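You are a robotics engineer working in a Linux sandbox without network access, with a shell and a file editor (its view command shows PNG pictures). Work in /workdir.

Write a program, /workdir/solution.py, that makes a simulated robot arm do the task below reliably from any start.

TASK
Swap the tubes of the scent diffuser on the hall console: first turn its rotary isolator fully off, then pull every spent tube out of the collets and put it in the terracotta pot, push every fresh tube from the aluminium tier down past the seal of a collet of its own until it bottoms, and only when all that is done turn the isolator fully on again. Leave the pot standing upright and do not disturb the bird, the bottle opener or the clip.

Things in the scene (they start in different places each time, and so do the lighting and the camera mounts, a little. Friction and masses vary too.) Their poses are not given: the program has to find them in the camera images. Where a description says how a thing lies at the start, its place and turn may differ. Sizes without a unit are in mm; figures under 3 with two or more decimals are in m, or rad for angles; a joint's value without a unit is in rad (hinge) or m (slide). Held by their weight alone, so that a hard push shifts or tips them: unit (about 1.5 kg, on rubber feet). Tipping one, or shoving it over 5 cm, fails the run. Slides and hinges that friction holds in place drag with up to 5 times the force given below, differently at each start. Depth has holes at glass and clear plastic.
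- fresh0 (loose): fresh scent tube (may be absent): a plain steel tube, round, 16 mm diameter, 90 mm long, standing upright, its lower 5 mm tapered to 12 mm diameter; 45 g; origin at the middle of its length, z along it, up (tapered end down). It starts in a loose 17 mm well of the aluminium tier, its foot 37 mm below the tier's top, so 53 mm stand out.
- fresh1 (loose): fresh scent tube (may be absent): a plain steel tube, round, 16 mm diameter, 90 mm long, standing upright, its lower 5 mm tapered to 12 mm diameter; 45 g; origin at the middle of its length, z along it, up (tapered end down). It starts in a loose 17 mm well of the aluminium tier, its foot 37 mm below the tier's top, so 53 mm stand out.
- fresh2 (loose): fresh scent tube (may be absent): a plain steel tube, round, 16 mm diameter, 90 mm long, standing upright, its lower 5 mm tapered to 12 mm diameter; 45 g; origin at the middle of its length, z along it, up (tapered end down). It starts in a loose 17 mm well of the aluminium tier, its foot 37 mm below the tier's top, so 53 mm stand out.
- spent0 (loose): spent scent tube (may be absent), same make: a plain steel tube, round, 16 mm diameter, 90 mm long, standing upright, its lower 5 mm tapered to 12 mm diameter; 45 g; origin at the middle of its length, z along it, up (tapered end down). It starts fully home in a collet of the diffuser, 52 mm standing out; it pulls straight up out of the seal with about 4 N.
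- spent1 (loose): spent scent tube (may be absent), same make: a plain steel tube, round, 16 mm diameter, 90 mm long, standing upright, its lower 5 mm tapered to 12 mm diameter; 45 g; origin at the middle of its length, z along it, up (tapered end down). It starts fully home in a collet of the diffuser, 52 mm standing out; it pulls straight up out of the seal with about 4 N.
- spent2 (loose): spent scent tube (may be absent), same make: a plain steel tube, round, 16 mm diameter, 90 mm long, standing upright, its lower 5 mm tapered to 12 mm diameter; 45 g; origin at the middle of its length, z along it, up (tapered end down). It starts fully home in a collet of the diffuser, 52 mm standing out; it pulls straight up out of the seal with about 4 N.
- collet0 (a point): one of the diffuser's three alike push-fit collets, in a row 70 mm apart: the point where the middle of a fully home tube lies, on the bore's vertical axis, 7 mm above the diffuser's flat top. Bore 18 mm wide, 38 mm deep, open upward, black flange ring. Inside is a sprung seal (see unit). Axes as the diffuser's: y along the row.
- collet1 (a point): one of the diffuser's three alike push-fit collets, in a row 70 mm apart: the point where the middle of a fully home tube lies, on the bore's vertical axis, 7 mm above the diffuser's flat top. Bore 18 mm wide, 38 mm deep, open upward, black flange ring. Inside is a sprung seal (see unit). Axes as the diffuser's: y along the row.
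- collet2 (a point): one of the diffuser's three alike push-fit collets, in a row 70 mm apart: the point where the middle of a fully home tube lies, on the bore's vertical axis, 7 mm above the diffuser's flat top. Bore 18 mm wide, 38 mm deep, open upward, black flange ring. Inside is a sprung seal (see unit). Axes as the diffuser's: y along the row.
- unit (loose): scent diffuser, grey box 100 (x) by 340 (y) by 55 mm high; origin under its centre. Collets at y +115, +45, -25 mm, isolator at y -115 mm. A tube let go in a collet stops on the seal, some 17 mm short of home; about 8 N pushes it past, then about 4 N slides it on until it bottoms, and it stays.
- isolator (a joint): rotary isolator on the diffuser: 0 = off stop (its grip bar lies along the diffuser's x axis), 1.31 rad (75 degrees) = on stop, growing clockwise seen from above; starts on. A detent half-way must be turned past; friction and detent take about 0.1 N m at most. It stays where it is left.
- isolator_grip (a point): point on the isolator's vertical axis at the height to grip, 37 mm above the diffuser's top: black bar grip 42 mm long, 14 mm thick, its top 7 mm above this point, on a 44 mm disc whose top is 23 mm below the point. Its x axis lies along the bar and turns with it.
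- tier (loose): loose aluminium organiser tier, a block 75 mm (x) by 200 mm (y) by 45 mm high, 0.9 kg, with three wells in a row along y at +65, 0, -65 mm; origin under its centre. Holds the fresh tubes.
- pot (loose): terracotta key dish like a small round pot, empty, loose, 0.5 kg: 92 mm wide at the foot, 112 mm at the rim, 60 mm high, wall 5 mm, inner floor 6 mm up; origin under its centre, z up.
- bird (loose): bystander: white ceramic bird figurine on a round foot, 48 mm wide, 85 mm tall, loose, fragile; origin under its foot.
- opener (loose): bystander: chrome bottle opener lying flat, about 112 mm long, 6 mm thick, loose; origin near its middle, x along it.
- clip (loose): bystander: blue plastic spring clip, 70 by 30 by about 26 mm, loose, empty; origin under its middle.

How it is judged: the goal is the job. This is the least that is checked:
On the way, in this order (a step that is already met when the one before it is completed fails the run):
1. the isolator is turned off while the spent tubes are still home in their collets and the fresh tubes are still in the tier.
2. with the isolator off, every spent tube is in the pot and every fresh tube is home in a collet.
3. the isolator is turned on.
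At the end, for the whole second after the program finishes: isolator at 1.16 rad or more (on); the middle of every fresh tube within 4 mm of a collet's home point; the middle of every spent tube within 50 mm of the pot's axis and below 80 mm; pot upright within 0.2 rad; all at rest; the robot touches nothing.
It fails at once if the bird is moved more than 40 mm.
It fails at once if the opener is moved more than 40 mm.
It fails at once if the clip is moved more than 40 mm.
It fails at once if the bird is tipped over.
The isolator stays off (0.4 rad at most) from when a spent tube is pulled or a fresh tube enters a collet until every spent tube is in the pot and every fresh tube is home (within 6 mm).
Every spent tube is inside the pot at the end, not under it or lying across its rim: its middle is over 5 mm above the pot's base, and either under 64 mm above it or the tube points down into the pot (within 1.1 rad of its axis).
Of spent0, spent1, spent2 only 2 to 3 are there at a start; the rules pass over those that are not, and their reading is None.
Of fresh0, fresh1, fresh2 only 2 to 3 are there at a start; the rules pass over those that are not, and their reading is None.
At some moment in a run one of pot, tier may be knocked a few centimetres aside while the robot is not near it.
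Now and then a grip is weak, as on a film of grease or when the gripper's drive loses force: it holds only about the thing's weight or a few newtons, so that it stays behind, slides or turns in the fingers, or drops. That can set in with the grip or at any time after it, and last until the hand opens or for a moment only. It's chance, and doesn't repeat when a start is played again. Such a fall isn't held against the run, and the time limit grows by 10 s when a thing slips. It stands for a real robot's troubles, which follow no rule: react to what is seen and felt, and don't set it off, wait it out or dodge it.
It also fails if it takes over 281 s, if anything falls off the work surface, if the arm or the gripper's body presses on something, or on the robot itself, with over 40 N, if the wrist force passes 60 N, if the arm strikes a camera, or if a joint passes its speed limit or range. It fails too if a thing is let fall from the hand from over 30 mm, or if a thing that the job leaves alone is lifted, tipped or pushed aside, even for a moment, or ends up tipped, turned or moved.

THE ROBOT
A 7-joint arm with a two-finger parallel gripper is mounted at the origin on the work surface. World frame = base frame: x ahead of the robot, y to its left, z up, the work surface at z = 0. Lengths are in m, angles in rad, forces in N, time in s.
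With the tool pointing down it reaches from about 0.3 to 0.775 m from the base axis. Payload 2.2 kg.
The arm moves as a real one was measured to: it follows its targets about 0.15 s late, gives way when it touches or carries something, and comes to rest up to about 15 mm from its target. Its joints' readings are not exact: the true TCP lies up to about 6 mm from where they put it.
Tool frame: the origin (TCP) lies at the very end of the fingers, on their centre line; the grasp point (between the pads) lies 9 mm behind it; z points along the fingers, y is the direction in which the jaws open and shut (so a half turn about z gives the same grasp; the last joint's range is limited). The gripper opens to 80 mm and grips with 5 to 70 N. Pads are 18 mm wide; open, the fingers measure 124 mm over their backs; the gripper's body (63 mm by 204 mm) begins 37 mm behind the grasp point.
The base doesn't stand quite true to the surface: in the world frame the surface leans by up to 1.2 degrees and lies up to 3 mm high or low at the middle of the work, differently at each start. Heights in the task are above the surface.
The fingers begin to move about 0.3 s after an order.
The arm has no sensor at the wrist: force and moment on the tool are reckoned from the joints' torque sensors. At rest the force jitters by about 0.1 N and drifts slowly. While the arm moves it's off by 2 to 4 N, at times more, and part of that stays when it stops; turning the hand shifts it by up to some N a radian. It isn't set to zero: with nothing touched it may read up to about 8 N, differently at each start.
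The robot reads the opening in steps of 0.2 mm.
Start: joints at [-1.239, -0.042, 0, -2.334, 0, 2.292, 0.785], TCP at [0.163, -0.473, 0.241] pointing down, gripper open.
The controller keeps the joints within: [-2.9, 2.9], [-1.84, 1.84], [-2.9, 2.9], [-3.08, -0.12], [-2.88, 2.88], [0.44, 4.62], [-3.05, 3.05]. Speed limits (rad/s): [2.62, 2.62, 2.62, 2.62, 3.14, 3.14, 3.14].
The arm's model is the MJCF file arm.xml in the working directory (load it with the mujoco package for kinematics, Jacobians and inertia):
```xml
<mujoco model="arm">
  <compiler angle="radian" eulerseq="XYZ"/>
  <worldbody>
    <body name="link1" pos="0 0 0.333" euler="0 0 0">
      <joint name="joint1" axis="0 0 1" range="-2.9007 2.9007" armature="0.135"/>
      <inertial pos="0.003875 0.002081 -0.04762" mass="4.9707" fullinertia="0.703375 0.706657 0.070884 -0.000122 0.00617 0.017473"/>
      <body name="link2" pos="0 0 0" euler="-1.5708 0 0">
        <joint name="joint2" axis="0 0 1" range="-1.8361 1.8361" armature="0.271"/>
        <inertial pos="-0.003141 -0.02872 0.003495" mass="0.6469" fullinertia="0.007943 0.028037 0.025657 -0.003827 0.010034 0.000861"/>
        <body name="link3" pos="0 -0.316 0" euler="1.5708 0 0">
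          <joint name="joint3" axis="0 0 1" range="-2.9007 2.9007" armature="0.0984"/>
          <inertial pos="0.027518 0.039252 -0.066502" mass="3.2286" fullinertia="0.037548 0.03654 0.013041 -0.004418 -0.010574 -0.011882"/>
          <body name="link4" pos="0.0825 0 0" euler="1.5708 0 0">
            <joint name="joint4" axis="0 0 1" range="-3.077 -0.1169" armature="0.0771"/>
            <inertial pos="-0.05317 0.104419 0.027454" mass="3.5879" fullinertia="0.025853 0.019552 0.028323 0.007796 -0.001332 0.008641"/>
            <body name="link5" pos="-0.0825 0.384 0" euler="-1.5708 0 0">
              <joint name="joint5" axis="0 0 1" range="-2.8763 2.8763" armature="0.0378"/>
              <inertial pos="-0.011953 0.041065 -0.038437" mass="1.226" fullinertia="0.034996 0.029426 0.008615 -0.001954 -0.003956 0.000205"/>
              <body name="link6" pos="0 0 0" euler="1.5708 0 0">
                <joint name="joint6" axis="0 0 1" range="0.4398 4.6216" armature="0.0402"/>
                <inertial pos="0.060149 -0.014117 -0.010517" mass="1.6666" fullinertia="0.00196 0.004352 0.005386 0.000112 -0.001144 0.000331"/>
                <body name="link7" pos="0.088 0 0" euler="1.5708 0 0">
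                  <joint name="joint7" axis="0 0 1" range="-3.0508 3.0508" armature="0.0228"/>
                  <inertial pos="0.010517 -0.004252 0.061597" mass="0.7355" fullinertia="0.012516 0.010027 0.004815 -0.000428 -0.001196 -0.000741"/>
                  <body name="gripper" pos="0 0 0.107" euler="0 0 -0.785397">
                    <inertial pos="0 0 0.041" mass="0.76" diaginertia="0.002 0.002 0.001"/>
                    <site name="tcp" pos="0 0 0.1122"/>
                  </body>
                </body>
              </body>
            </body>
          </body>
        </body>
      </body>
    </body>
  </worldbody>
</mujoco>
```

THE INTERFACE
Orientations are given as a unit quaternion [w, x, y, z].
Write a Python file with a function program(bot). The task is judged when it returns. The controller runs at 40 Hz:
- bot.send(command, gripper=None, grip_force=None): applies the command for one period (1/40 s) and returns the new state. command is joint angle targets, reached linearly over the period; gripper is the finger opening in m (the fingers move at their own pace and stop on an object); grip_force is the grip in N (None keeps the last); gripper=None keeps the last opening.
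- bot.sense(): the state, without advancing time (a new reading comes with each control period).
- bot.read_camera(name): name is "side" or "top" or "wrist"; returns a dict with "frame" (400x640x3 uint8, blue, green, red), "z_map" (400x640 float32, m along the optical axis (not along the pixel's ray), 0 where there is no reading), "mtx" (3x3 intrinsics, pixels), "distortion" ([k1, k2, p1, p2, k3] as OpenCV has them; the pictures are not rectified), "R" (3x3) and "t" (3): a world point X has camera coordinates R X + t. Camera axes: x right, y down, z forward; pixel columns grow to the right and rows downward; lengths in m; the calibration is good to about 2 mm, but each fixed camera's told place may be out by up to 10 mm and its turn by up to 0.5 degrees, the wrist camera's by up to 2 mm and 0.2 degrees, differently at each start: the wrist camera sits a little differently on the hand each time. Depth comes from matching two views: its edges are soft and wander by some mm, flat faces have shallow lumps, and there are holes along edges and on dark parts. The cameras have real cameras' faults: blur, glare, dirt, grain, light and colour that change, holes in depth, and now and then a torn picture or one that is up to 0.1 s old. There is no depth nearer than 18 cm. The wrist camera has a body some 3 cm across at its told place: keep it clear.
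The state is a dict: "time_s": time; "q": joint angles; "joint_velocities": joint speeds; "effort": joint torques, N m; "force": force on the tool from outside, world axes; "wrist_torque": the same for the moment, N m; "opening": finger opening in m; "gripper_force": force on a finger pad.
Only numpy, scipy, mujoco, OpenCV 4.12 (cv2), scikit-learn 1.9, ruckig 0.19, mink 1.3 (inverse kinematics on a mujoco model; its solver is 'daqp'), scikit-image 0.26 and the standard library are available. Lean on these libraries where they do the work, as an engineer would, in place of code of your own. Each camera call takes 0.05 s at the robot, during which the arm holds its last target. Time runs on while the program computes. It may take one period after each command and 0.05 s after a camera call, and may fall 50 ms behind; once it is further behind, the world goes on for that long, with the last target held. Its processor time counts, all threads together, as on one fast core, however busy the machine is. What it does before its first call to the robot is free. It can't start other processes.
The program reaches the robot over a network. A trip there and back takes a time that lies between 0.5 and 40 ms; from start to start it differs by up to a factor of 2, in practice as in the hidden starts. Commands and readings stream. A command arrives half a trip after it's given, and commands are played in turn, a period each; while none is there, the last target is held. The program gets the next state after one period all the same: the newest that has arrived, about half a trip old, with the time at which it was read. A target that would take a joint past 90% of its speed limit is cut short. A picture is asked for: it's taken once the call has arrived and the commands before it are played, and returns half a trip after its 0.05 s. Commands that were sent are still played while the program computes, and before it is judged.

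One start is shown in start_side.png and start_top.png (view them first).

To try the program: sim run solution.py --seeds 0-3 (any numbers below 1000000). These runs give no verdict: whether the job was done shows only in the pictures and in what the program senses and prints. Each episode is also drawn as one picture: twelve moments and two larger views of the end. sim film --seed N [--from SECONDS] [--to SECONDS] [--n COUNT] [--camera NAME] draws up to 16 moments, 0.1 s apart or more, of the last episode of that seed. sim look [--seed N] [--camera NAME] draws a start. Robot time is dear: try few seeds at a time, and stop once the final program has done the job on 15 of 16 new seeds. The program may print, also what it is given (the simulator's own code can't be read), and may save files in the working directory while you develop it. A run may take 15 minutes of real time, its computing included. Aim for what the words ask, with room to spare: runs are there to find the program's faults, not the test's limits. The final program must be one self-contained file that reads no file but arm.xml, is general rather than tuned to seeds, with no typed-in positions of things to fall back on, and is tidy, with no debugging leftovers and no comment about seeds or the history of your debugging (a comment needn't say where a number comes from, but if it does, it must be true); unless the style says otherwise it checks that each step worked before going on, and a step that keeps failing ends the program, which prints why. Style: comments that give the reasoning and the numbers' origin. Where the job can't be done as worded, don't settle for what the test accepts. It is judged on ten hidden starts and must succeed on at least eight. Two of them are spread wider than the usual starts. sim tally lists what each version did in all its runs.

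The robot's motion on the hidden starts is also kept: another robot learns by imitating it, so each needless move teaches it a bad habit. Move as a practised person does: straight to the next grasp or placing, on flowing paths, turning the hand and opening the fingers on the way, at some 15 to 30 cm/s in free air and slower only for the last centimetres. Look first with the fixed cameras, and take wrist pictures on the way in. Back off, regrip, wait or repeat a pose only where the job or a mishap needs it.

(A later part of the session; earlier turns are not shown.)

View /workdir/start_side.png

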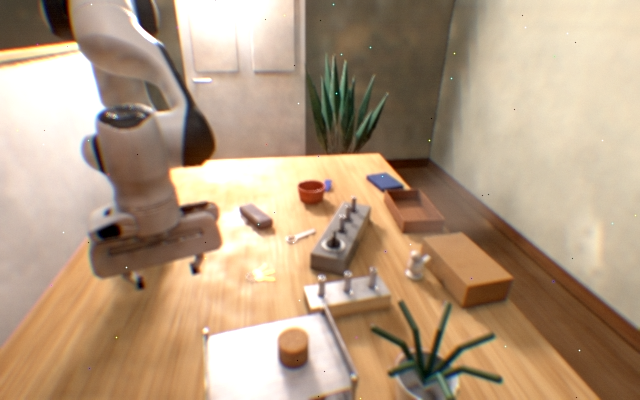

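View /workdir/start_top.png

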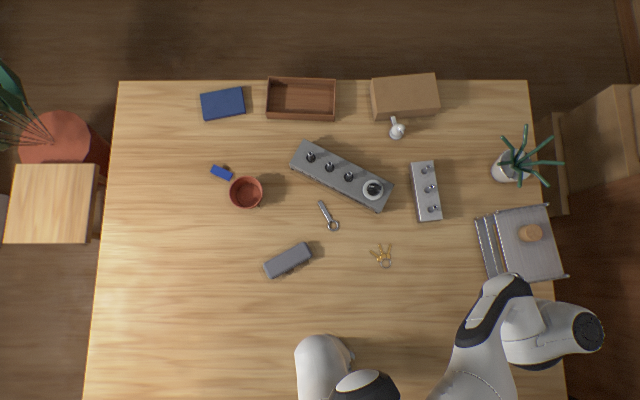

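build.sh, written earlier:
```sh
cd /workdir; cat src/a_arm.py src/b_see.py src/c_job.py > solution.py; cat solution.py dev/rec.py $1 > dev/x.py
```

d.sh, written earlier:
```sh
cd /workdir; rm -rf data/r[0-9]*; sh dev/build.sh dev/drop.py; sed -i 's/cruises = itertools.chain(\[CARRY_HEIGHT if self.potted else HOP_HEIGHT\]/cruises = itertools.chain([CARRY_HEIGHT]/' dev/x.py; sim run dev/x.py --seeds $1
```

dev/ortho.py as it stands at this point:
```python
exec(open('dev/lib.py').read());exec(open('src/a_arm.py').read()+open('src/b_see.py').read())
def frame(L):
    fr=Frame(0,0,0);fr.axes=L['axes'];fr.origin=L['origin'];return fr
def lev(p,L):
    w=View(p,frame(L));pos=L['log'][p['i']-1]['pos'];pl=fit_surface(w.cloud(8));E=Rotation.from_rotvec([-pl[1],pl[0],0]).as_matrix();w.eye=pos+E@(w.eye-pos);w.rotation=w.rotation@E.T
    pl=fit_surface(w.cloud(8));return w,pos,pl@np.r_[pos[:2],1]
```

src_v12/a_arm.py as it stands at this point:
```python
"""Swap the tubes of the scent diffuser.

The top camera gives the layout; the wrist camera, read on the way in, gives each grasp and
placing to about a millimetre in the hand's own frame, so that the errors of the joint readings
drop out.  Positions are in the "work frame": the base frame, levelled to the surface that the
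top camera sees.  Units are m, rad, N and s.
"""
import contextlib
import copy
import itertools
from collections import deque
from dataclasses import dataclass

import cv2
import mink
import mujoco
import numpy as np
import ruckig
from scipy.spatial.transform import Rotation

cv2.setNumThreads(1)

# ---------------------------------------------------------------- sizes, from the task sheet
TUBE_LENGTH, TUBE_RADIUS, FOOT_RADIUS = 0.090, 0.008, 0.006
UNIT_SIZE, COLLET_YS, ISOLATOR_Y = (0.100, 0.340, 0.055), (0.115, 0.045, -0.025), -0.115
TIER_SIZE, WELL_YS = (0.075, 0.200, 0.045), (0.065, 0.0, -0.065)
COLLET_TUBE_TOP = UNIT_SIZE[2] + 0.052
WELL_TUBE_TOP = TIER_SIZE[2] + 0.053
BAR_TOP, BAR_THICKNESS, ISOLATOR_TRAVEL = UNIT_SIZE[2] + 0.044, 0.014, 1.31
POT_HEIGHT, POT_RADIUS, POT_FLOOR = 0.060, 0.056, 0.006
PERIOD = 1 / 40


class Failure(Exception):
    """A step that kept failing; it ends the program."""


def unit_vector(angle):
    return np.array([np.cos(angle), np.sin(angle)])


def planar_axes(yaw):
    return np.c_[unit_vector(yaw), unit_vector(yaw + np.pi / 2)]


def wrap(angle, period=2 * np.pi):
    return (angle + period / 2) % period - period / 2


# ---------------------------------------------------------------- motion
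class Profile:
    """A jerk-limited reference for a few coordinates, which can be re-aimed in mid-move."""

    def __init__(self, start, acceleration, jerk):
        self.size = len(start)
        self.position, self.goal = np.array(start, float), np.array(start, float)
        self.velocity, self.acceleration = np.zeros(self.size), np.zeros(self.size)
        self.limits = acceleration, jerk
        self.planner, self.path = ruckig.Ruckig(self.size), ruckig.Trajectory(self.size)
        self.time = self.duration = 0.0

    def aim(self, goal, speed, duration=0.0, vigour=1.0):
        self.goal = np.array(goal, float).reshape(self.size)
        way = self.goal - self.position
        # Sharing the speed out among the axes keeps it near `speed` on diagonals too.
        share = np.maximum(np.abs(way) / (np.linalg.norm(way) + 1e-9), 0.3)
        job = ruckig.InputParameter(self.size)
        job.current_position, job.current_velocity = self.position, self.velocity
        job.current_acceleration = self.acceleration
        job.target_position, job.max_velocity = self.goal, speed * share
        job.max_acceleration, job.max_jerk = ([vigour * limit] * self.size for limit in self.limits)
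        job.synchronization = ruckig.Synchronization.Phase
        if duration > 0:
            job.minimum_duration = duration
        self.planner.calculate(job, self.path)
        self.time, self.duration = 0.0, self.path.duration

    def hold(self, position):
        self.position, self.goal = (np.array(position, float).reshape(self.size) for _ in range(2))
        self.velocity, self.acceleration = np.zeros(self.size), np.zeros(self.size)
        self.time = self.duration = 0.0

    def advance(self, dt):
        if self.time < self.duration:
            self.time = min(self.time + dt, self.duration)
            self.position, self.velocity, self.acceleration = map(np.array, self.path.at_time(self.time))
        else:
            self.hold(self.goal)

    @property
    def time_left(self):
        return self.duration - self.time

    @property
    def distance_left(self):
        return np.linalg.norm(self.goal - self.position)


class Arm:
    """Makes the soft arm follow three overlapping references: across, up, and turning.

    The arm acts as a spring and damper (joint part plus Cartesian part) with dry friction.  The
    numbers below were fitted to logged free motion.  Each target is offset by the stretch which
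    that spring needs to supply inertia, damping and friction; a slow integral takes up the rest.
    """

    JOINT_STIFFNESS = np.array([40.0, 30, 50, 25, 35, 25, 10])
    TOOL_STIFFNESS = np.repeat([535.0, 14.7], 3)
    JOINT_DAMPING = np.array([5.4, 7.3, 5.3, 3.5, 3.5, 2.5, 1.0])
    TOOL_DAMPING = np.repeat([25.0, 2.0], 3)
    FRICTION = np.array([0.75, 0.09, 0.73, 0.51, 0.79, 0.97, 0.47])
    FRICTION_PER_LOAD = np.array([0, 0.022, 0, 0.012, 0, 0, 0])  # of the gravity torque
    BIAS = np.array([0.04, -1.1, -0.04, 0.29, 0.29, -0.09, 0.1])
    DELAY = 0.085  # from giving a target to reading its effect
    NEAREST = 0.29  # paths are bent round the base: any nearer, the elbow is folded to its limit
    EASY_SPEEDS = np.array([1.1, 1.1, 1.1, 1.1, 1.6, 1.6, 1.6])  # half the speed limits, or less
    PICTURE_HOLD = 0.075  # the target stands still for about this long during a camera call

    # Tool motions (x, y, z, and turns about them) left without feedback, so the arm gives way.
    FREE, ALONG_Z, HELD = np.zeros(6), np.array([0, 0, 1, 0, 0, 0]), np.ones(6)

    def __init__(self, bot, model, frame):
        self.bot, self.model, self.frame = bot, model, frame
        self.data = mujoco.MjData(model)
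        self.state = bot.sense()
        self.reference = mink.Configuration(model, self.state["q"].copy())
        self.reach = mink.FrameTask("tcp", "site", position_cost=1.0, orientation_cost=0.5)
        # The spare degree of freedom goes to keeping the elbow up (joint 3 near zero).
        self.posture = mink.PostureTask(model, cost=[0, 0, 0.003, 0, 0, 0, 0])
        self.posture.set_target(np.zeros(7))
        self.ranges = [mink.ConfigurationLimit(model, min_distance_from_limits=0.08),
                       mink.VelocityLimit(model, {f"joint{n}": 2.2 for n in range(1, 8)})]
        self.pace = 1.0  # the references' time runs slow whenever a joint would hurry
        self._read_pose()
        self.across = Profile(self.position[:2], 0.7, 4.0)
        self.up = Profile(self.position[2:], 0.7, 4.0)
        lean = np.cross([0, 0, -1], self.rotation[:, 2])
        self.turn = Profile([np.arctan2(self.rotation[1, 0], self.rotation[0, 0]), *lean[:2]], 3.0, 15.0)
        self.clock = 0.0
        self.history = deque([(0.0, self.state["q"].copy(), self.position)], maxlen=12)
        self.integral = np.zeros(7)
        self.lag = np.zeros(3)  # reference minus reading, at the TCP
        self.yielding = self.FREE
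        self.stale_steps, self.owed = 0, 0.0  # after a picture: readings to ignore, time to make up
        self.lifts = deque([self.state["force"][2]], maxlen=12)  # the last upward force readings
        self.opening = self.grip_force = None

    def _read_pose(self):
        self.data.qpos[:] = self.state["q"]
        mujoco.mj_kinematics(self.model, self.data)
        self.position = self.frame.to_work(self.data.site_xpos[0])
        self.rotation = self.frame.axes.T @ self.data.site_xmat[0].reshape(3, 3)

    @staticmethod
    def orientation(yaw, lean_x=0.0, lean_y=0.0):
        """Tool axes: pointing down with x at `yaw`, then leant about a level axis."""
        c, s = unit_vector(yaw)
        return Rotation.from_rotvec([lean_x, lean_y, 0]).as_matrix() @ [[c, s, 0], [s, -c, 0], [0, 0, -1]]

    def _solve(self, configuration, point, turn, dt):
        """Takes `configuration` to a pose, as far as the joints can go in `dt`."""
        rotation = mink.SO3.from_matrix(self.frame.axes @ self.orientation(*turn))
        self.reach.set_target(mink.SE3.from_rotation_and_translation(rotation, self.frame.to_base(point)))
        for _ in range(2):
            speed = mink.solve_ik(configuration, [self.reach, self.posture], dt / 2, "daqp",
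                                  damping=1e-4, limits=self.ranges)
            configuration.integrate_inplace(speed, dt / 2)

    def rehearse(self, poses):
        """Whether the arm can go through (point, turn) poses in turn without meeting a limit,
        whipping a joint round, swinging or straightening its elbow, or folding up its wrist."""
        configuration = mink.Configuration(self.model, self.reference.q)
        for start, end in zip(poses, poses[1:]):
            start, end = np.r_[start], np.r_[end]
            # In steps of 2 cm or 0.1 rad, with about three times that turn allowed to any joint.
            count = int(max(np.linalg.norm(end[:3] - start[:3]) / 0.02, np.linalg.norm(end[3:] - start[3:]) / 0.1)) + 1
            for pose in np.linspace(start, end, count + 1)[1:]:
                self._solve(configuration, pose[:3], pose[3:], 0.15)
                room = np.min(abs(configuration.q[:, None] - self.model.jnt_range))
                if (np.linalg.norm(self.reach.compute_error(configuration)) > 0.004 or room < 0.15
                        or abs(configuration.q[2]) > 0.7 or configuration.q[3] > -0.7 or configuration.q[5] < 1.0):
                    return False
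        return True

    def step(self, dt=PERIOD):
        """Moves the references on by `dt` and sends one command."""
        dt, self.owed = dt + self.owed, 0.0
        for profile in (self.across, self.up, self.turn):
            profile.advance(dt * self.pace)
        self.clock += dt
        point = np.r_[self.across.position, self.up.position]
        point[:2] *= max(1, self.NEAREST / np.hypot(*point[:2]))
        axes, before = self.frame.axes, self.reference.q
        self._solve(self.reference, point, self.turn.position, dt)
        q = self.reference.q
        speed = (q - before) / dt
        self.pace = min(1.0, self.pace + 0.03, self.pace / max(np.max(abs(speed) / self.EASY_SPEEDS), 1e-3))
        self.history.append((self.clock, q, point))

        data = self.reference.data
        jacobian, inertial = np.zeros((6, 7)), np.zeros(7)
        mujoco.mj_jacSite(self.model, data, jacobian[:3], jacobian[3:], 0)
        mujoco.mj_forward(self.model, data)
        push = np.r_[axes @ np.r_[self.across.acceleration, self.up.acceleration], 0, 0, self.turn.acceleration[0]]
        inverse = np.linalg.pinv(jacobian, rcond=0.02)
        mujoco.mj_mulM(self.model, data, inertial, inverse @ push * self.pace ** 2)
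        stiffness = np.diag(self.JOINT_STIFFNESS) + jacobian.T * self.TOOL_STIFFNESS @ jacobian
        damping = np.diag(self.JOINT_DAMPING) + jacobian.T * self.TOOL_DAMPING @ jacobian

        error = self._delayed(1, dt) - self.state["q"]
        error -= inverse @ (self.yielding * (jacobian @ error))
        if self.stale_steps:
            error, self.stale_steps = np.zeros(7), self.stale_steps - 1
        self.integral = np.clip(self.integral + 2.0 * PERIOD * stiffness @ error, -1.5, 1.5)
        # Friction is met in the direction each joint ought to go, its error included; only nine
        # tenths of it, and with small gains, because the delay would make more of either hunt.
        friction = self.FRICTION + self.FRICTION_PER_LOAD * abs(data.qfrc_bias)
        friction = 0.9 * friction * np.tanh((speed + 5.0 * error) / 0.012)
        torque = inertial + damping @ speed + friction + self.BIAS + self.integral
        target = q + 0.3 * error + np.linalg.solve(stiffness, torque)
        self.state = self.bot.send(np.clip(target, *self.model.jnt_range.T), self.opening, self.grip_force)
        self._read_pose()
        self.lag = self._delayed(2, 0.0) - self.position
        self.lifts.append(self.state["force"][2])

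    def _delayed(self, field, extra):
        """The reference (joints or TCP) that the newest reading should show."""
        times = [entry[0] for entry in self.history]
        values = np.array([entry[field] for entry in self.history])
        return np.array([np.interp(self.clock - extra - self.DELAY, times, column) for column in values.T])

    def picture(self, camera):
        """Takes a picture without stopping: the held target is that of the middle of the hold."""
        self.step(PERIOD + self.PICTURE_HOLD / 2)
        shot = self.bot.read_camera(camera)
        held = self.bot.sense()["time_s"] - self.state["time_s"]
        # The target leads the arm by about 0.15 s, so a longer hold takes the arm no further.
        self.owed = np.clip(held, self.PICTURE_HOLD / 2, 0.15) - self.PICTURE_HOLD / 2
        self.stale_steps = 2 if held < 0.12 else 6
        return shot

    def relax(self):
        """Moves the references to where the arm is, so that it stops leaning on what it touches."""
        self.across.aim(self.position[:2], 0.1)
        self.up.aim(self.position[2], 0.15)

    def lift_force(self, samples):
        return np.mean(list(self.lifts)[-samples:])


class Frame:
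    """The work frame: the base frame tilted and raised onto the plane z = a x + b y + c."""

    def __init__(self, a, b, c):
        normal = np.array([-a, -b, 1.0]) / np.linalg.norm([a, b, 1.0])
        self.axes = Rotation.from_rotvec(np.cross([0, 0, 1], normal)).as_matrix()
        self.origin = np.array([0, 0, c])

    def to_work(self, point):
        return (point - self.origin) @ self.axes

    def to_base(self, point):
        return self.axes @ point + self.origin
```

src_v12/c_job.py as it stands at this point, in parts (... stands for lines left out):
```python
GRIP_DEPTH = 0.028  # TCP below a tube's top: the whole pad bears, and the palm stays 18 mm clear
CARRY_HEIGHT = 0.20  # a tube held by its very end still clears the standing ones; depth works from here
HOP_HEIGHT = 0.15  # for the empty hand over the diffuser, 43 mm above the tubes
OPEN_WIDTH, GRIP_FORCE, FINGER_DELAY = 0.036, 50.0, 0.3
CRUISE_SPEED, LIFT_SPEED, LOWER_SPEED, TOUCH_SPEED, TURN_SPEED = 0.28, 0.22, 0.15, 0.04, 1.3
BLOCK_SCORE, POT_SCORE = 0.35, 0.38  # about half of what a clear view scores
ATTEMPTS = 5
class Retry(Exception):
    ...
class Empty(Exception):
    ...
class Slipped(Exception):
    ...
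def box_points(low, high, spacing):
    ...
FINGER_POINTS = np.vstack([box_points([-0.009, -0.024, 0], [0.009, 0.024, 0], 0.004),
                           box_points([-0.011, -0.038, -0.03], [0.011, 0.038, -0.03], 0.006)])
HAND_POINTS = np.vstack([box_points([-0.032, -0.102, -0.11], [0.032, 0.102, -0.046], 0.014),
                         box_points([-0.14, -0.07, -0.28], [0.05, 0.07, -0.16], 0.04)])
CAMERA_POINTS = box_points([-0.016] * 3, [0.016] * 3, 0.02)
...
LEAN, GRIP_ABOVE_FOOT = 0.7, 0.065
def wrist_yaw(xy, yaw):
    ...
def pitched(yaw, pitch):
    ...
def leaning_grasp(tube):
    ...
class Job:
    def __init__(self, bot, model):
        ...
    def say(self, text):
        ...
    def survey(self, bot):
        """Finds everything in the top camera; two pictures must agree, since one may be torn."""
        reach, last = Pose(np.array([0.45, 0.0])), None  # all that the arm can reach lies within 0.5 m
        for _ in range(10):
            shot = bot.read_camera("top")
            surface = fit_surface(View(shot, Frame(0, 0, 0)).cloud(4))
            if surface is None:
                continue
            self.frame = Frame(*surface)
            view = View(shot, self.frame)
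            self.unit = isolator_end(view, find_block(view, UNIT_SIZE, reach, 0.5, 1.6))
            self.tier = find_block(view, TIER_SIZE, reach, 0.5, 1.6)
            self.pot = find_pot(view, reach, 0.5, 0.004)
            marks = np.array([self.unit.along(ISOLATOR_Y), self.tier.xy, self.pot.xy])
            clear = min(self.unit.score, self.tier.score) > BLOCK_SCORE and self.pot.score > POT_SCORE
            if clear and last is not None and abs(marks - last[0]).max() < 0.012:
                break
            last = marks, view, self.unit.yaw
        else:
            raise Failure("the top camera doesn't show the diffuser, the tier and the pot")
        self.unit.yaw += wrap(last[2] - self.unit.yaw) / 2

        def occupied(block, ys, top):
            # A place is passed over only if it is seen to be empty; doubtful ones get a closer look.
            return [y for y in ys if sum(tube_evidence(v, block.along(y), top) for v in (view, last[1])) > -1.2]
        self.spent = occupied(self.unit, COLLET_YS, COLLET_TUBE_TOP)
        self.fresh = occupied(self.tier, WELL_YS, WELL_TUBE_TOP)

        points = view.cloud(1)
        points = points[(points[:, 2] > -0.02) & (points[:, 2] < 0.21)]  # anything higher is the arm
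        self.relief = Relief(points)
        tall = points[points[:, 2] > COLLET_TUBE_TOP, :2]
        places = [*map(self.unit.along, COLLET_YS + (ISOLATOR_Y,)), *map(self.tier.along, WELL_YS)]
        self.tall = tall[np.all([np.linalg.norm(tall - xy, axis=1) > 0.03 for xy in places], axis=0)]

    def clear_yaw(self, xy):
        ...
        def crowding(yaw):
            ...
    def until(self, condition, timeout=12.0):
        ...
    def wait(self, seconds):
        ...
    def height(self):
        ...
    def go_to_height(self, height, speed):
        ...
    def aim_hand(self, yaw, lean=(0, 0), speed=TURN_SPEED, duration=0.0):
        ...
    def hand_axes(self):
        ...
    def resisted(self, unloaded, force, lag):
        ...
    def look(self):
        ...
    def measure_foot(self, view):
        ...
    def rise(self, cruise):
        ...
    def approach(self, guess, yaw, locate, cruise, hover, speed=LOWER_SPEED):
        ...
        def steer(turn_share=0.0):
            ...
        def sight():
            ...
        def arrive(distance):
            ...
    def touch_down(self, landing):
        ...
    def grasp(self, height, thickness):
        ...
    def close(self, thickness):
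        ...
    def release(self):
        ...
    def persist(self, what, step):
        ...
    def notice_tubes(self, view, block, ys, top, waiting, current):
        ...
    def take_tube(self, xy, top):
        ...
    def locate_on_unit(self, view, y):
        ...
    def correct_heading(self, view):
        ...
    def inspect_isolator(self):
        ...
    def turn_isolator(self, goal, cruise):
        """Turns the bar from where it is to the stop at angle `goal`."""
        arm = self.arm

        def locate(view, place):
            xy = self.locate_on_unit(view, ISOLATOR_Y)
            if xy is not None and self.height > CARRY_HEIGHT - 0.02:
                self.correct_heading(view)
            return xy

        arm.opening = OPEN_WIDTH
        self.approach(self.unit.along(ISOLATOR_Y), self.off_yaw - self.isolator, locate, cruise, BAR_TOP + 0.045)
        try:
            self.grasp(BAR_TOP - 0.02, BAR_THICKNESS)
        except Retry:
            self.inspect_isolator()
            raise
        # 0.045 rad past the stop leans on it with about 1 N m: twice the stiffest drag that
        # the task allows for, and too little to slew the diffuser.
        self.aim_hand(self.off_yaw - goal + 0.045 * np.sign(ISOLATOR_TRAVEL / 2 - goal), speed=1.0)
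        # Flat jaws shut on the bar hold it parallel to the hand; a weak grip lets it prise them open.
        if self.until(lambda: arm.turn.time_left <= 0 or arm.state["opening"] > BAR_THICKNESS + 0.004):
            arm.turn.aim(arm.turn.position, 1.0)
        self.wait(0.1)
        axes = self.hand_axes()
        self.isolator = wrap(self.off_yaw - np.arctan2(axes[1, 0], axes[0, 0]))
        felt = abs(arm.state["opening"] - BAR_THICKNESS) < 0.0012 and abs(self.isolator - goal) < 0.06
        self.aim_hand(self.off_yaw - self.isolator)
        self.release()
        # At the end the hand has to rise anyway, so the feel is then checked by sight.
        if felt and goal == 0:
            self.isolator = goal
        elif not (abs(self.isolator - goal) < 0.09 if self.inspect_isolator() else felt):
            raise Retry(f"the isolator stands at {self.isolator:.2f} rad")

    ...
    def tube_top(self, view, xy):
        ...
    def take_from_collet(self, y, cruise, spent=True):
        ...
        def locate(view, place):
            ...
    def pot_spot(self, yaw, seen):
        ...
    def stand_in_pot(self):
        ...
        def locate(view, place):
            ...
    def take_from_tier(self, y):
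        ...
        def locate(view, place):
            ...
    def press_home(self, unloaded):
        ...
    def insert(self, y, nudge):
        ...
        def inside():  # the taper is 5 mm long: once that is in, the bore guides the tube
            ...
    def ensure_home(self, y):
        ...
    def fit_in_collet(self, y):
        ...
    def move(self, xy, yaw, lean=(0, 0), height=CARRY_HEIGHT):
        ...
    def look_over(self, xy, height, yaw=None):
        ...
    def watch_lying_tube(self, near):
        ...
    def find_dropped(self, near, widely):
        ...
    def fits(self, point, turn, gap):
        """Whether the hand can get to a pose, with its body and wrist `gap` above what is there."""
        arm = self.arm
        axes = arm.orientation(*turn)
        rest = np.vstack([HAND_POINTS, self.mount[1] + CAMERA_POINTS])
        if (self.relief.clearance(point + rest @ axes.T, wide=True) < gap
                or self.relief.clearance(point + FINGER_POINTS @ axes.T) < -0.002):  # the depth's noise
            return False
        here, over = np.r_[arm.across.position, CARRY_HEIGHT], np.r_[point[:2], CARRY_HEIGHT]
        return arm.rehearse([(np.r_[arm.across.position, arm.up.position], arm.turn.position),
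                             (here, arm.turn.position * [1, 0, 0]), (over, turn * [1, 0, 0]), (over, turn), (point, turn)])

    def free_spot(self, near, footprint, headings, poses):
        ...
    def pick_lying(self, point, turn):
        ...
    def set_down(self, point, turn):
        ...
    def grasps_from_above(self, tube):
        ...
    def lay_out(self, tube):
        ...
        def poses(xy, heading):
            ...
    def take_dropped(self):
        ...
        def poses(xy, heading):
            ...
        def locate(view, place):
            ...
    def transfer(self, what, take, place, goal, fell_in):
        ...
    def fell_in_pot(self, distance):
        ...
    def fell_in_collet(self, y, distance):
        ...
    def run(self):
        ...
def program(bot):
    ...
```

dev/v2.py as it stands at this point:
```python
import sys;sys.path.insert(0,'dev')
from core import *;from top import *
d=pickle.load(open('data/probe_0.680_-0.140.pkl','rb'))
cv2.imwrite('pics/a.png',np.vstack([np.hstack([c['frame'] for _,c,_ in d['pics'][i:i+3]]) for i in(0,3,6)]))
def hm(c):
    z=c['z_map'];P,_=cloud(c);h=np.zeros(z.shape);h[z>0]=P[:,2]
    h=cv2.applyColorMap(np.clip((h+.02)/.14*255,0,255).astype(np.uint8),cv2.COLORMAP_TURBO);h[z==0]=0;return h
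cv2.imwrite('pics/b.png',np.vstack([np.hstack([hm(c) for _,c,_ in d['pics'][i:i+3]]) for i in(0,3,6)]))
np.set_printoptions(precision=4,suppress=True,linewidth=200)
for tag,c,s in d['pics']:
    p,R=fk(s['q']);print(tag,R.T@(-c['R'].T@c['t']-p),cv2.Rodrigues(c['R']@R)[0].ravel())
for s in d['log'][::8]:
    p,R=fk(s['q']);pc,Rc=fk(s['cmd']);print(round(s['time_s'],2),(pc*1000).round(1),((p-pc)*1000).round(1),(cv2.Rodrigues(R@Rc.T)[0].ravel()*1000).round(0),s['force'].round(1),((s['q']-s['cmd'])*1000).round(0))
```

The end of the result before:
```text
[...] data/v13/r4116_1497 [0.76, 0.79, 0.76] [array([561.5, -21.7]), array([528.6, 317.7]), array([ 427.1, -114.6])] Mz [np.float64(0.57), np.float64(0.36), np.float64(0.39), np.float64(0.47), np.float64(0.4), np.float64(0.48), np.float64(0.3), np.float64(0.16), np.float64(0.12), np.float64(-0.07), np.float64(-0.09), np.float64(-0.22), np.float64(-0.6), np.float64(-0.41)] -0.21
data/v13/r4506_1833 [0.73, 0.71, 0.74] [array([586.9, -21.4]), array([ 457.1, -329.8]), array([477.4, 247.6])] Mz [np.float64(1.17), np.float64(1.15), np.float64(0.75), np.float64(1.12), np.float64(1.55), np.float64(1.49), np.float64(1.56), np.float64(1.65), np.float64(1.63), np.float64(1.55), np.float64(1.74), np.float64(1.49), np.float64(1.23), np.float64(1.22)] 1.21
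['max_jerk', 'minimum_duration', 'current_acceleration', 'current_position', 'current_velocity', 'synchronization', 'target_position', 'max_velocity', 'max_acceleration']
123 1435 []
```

```bash
cd /workdir; export OMP_NUM_THREADS=1; python - <<'E'
exec(open('dev/lib.py').read())
for d in sorted(glob.glob('data/v13/r*')):
    L,P=load(d)
    o=[]
    for lo,hi in((0,10),(30,99)):
        T=[s for s in L['log'] if lo<s['time_s']<hi and s['gripper_force']>30 and s['opening']<.0145]
        y=[np.arctan2(s['rot'][1,0],s['rot'][0,0]) for s in T]
        o+=[round(float(y[0]),3),round(float(y[-1]),3),'ref',round(float(max([s['turn'][0] for s in T]) if lo==0 else min([s['turn'][0] for s in T])),3)]
    print(d,o,'stop to stop',round(o[1]-o[5],3))
E
python - <<'E'
def sub(f,a,b):
    s=open(f).read(); assert s.count(a)==1,(f,a,s.count(a)); open(f,'w').write(s.replace(a,b))
A,C='/workdir/src/a_arm.py','/workdir/src/c_job.py'
sub(A,'''    numbers below were fitted to logged free motion.  Each target is offset by the stretch which
    that spring needs to supply inertia, damping and friction; a slow integral takes up the rest.
''','''    numbers below come from a fit to logged free motion, with the tool damping set a little under
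    its fitted value.  Each target is offset by the stretch which that spring needs to supply
    inertia, damping and friction; a slow integral takes up the rest.
''')
sub(C,'''        reach, last = Pose(np.array([0.45, 0.0])), None  # all that the arm can reach lies within 0.5 m
''','''        reach, last = Pose(np.array([0.45, 0.0])), None  # the search covers a square metre ahead of the arm
''')
sub(C,'''        # 0.045 rad past the stop leans on it with about 1 N m: twice the stiffest drag that
        # the task allows for, and too little to slew the diffuser.
''','''        # At the wrist's 25 N m/rad, 0.045 rad past the stop leans on it with up to about 1 N m:
        # twice the stiffest drag that the task allows for, and too little to slew the diffuser.
''')
sub(C,'''        here, over = np.r_[arm.across.position, CARRY_HEIGHT], np.r_[point[:2], CARRY_HEIGHT]
        return arm.rehearse([(np.r_[arm.across.position, arm.up.position], arm.turn.position),
                             (here, arm.turn.position * [1, 0, 0]), (over, turn * [1, 0, 0]), (over, turn), (point, turn)])
''','''        here, over = np.r_[arm.across.position, CARRY_HEIGHT], np.r_[point[:2], CARRY_HEIGHT]
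        return arm.rehearse([(np.r_[arm.across.position, arm.up.position], arm.turn.position),
                             (here, arm.turn.position * [1, 0, 0]), (over, turn * [1, 0, 0]),
                             (over, turn), (point, turn)])
''')
E
sh dev/build.sh
```

```text
data/v13/r1009_3727 [-1.28, 0.065, 'ref', 0.075, 0.031, -1.287, 'ref', -1.325] stop to stop 1.352
data/v13/r1090_1115 [-1.032, 0.292, 'ref', 0.324, 0.28, -1.048, 'ref', -1.076] stop to stop 1.34
data/v13/r4116_1497 [-1.178, 0.145, 'ref', 0.176, 0.133, -1.191, 'ref', -1.224] stop to stop 1.336
data/v13/r4506_1833 [-1.102, 0.222, 'ref', 0.253, 0.21, -1.116, 'ref', -1.147] stop to stop 1.338
```

```bash
cd /workdir; md5sum solution.py; sim run solution.py --seeds 100-107 | tee final_a.txt
```

```text
26ea57573f6df8200d17a6e6dec4d23e  solution.py
seed 100: ran (49.18 s, 0.2 s of it while the program computed)
  peaks (forces smoothed over 0.04 s; joint_speed as a share of its limit): {'wrist_N': 19.59, 'joint_speed': 0.32}
  printed:
      6.5 s: isolator off
     12.9 s: spent tube in the pot
     16.9 s: a spent tube slipped from the fingers
     23.6 s: spent tube in the pot
     33.3 s: fresh tube home
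     42.4 s: fresh tube home
     47.9 s: isolator on, at 1.26 rad; done
seed 101: ran (60.41 s, 0.18 s of it while the program computed)
  peaks (forces smoothed over 0.04 s; joint_speed as a share of its limit): {'wrist_N': 16.85, 'joint_speed': 0.4}
  printed:
      6.8 s: isolator off
     12.7 s: spent tube in the pot
     19.6 s: spent tube in the pot
     26.8 s: spent tube in the pot
     36.0 s: fresh tube home
     44.9 s: fresh tube home
     53.7 s: fresh tube home
     59.1 s: isolator on, at 1.28 rad; done
seed 102: ran (54.72 s, 0.3 s of it while the program computed)
  peaks (forces smoothed over 0.04 s; joint_speed as a share of its limit): {'wrist_N': 21.22, 'joint_speed': 0.37}
  printed:
      6.9 s: isolator off
     12.6 s: spent tube in the pot
     16.3 s: a spent tube slipped from the fingers
     21.8 s: spent tube in the pot
     28.8 s: spent tube in the pot
     38.9 s: fresh tube home
     48.0 s: fresh tube home
     53.4 s: isolator on, at 1.25 rad; done
seed 103: ran (60.2 s, 0.16 s of it while the program computed)
  peaks (forces smoothed over 0.04 s; joint_speed as a share of its limit): {'wrist_N': 19.27, 'joint_speed': 0.32}
  printed:
      6.3 s: isolator off
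     11.8 s: spent tube in the pot
     18.8 s: spent tube in the pot
     26.5 s: spent tube in the pot
     36.3 s: fresh tube home
     44.4 s: fresh tube home
     53.5 s: fresh tube home
     58.9 s: isolator on, at 1.31 rad; done
seed 104: ran (52.55 s, 0.07 s of it while the program computed)
  peaks (forces smoothed over 0.04 s; joint_speed as a share of its limit): {'wrist_N': 17.3, 'joint_speed': 0.32}
  printed:
      6.5 s: isolator off
     12.5 s: spent tube in the pot
     19.9 s: spent tube in the pot
     28.6 s: fresh tube home
     36.8 s: fresh tube home
     45.8 s: fresh tube home
     51.2 s: isolator on, at 1.31 rad; done
seed 105: ran (53.42 s, 0.11 s of it while the program computed)
  peaks (forces smoothed over 0.04 s; joint_speed as a share of its limit): {'wrist_N': 20.94, 'joint_speed': 0.32}
  printed:
      6.5 s: isolator off
     12.8 s: spent tube in the pot
     19.4 s: spent tube in the pot
     29.2 s: fresh tube home
     38.0 s: fresh tube home
     46.7 s: fresh tube home
     52.1 s: isolator on, at 1.29 rad; done
seed 106: ran (59.81 s, 0.14 s of it while the program computed)
  peaks (forces smoothed over 0.04 s; joint_speed as a share of its limit): {'wrist_N': 16.77, 'joint_speed': 0.41}
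  printed:
      6.7 s: isolator off
     12.3 s: spent tube in the pot
     18.9 s: spent tube in the pot
     25.9 s: spent tube in the pot
     34.9 s: fresh tube home
     43.5 s: fresh tube home
     53.1 s: fresh tube home
     58.5 s: isolator on, at 1.31 rad; done
seed 107: ran (53.33 s, 0.1 s of it while the program computed)
  peaks (forces smoothed over 0.04 s; joint_speed as a share of its limit): {'wrist_N': 17.23, 'joint_speed': 0.36}
  printed:
      6.5 s: isolator off
     12.7 s: spent tube in the pot
     16.7 s: a spent tube slipped from the fingers
     22.6 s: spent tube in the pot
     29.9 s: spent tube in the pot
     38.8 s: fresh tube home
     46.6 s: fresh tube home
     52.0 s: isolator on, at 1.31 rad; done
seed 100 drawn, picture: /workdir/pics/film_71_100.png
seed 101 drawn, picture: /workdir/pics/film_71_101.png
seed 102 drawn, picture: /workdir/pics/film_71_102.png
seed 103 drawn, picture: /workdir/pics/film_71_103.png
seed 104 drawn, picture: /workdir/pics/film_71_104.png
seed 105 drawn, picture: /workdir/pics/film_71_105.png
seed 106 drawn, picture: /workdir/pics/film_71_106.png
seed 107 drawn, picture: /workdir/pics/film_71_107.png
8 run
```

```bash
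cd /workdir; python - <<'E'
exec(open('dev/lib.py').read())
ends(sorted(glob.glob('pics/film_71_10*')),'pics/a.png')
E
sim tally | tail -3
```

View /workdir/pics/a.png

```text
version 13, dev/x.py: 4 runs, on seeds 21-24; peak wrist force 20 N, highest fall 2 mm, largest shift of a thing to be left alone 63 mm
version 14, dev/x.py: 4 runs, on seeds 30-33; peak wrist force 19 N, highest fall 113 mm, largest shift of a thing to be left alone 34 mm
version 15, solution.py as it stands: 8 runs, on seeds 100-107; peak wrist force 21 N, highest fall 5 mm, largest shift of a thing to be left alone 34 mm
```

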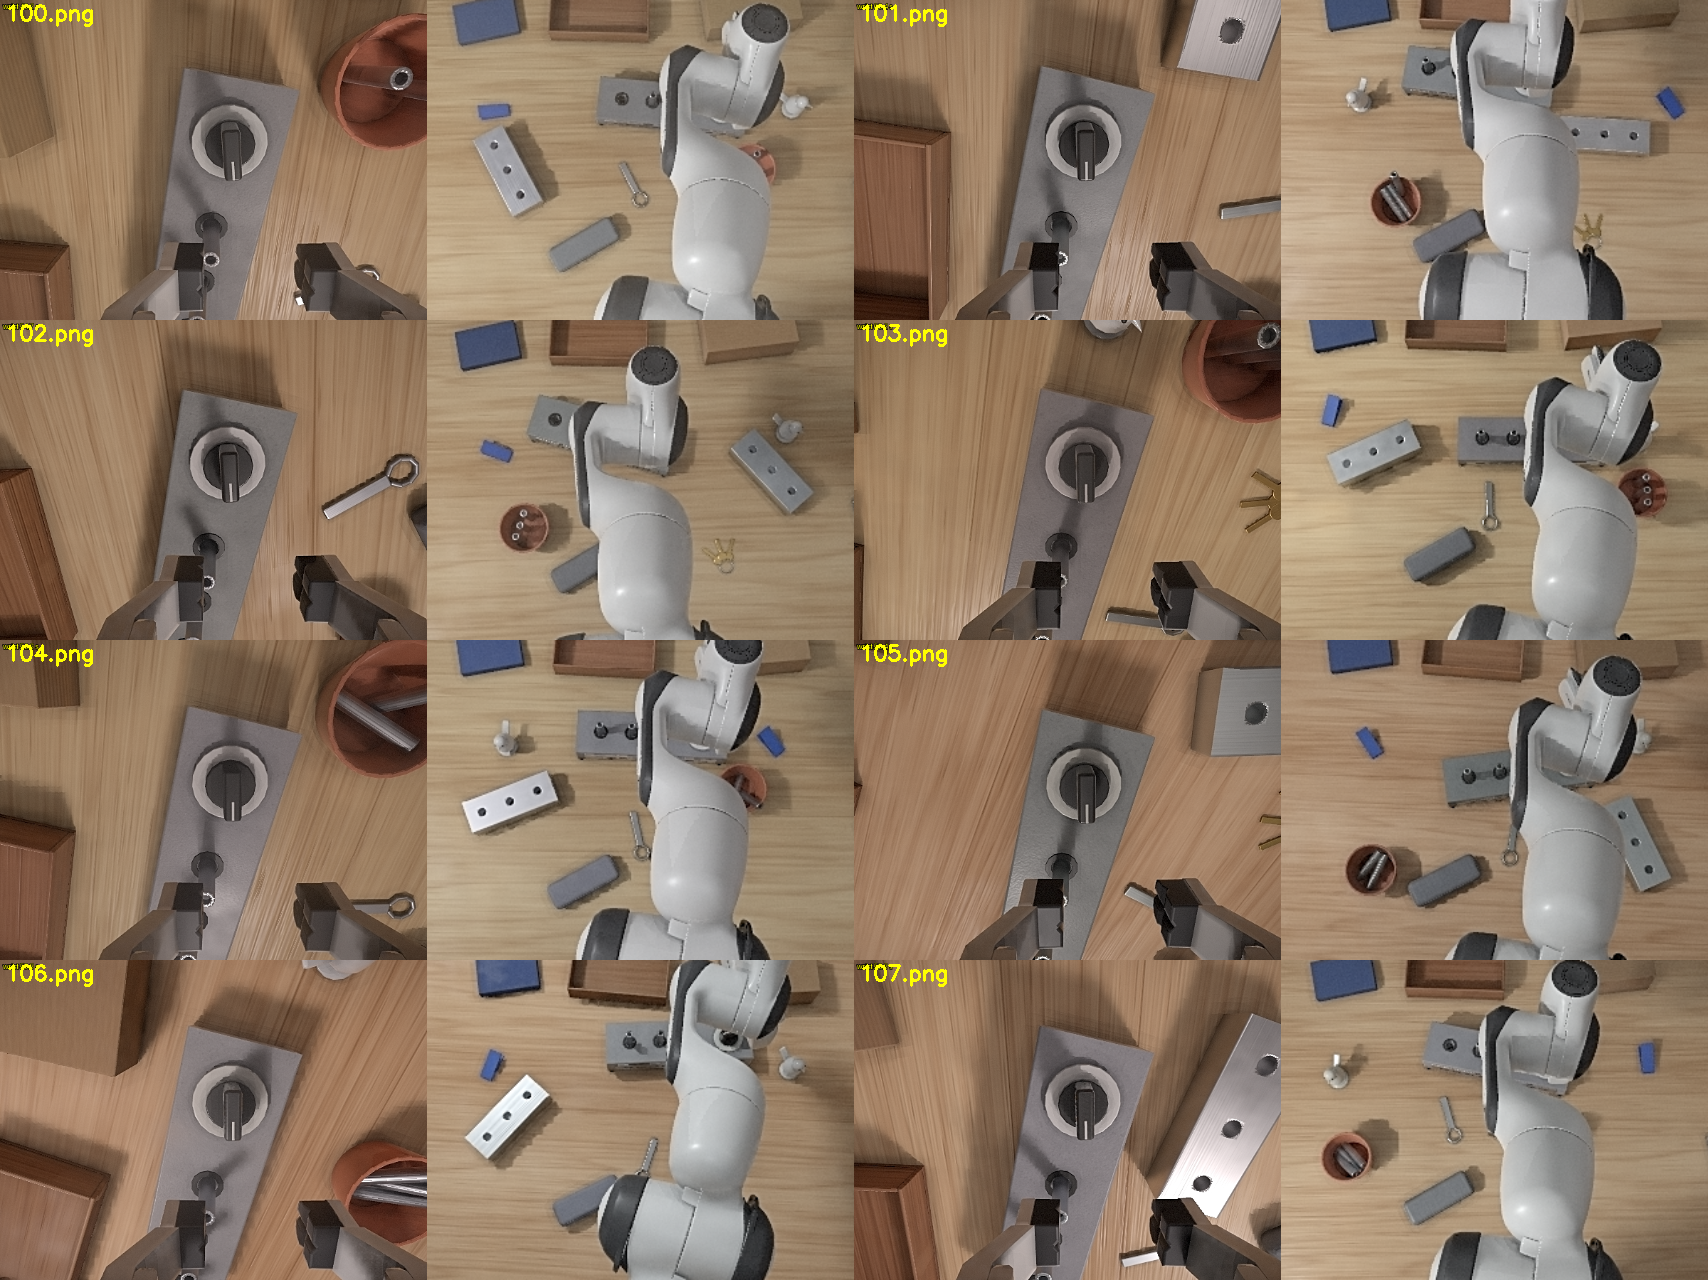

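```bash
cd /workdir; for s in 101 104 105 106 107; do sim film --seed $s --from 10 --to 50 --n 16 --camera side; done; sim film --seed 101 --from 10 --to 58 --n 16 --camera top;  sim film --seed 107 --from 10 --to 50 --n 16 --camera top; sim film --seed 105 --from 10 --to 50 --n 16 --camera top
```

```text
picture: /workdir/pics/part_2_101.png
picture: /workdir/pics/part_3_104.png
picture: /workdir/pics/part_4_105.png
picture: /workdir/pics/part_5_106.png
picture: /workdir/pics/part_6_107.png
picture: /workdir/pics/part_7_101.png
picture: /workdir/pics/part_8_107.png
picture: /workdir/pics/part_9_105.png
```

View /workdir/pics/part_7_101.png

View /workdir/pics/part_8_107.png

View /workdir/pics/part_9_105.png

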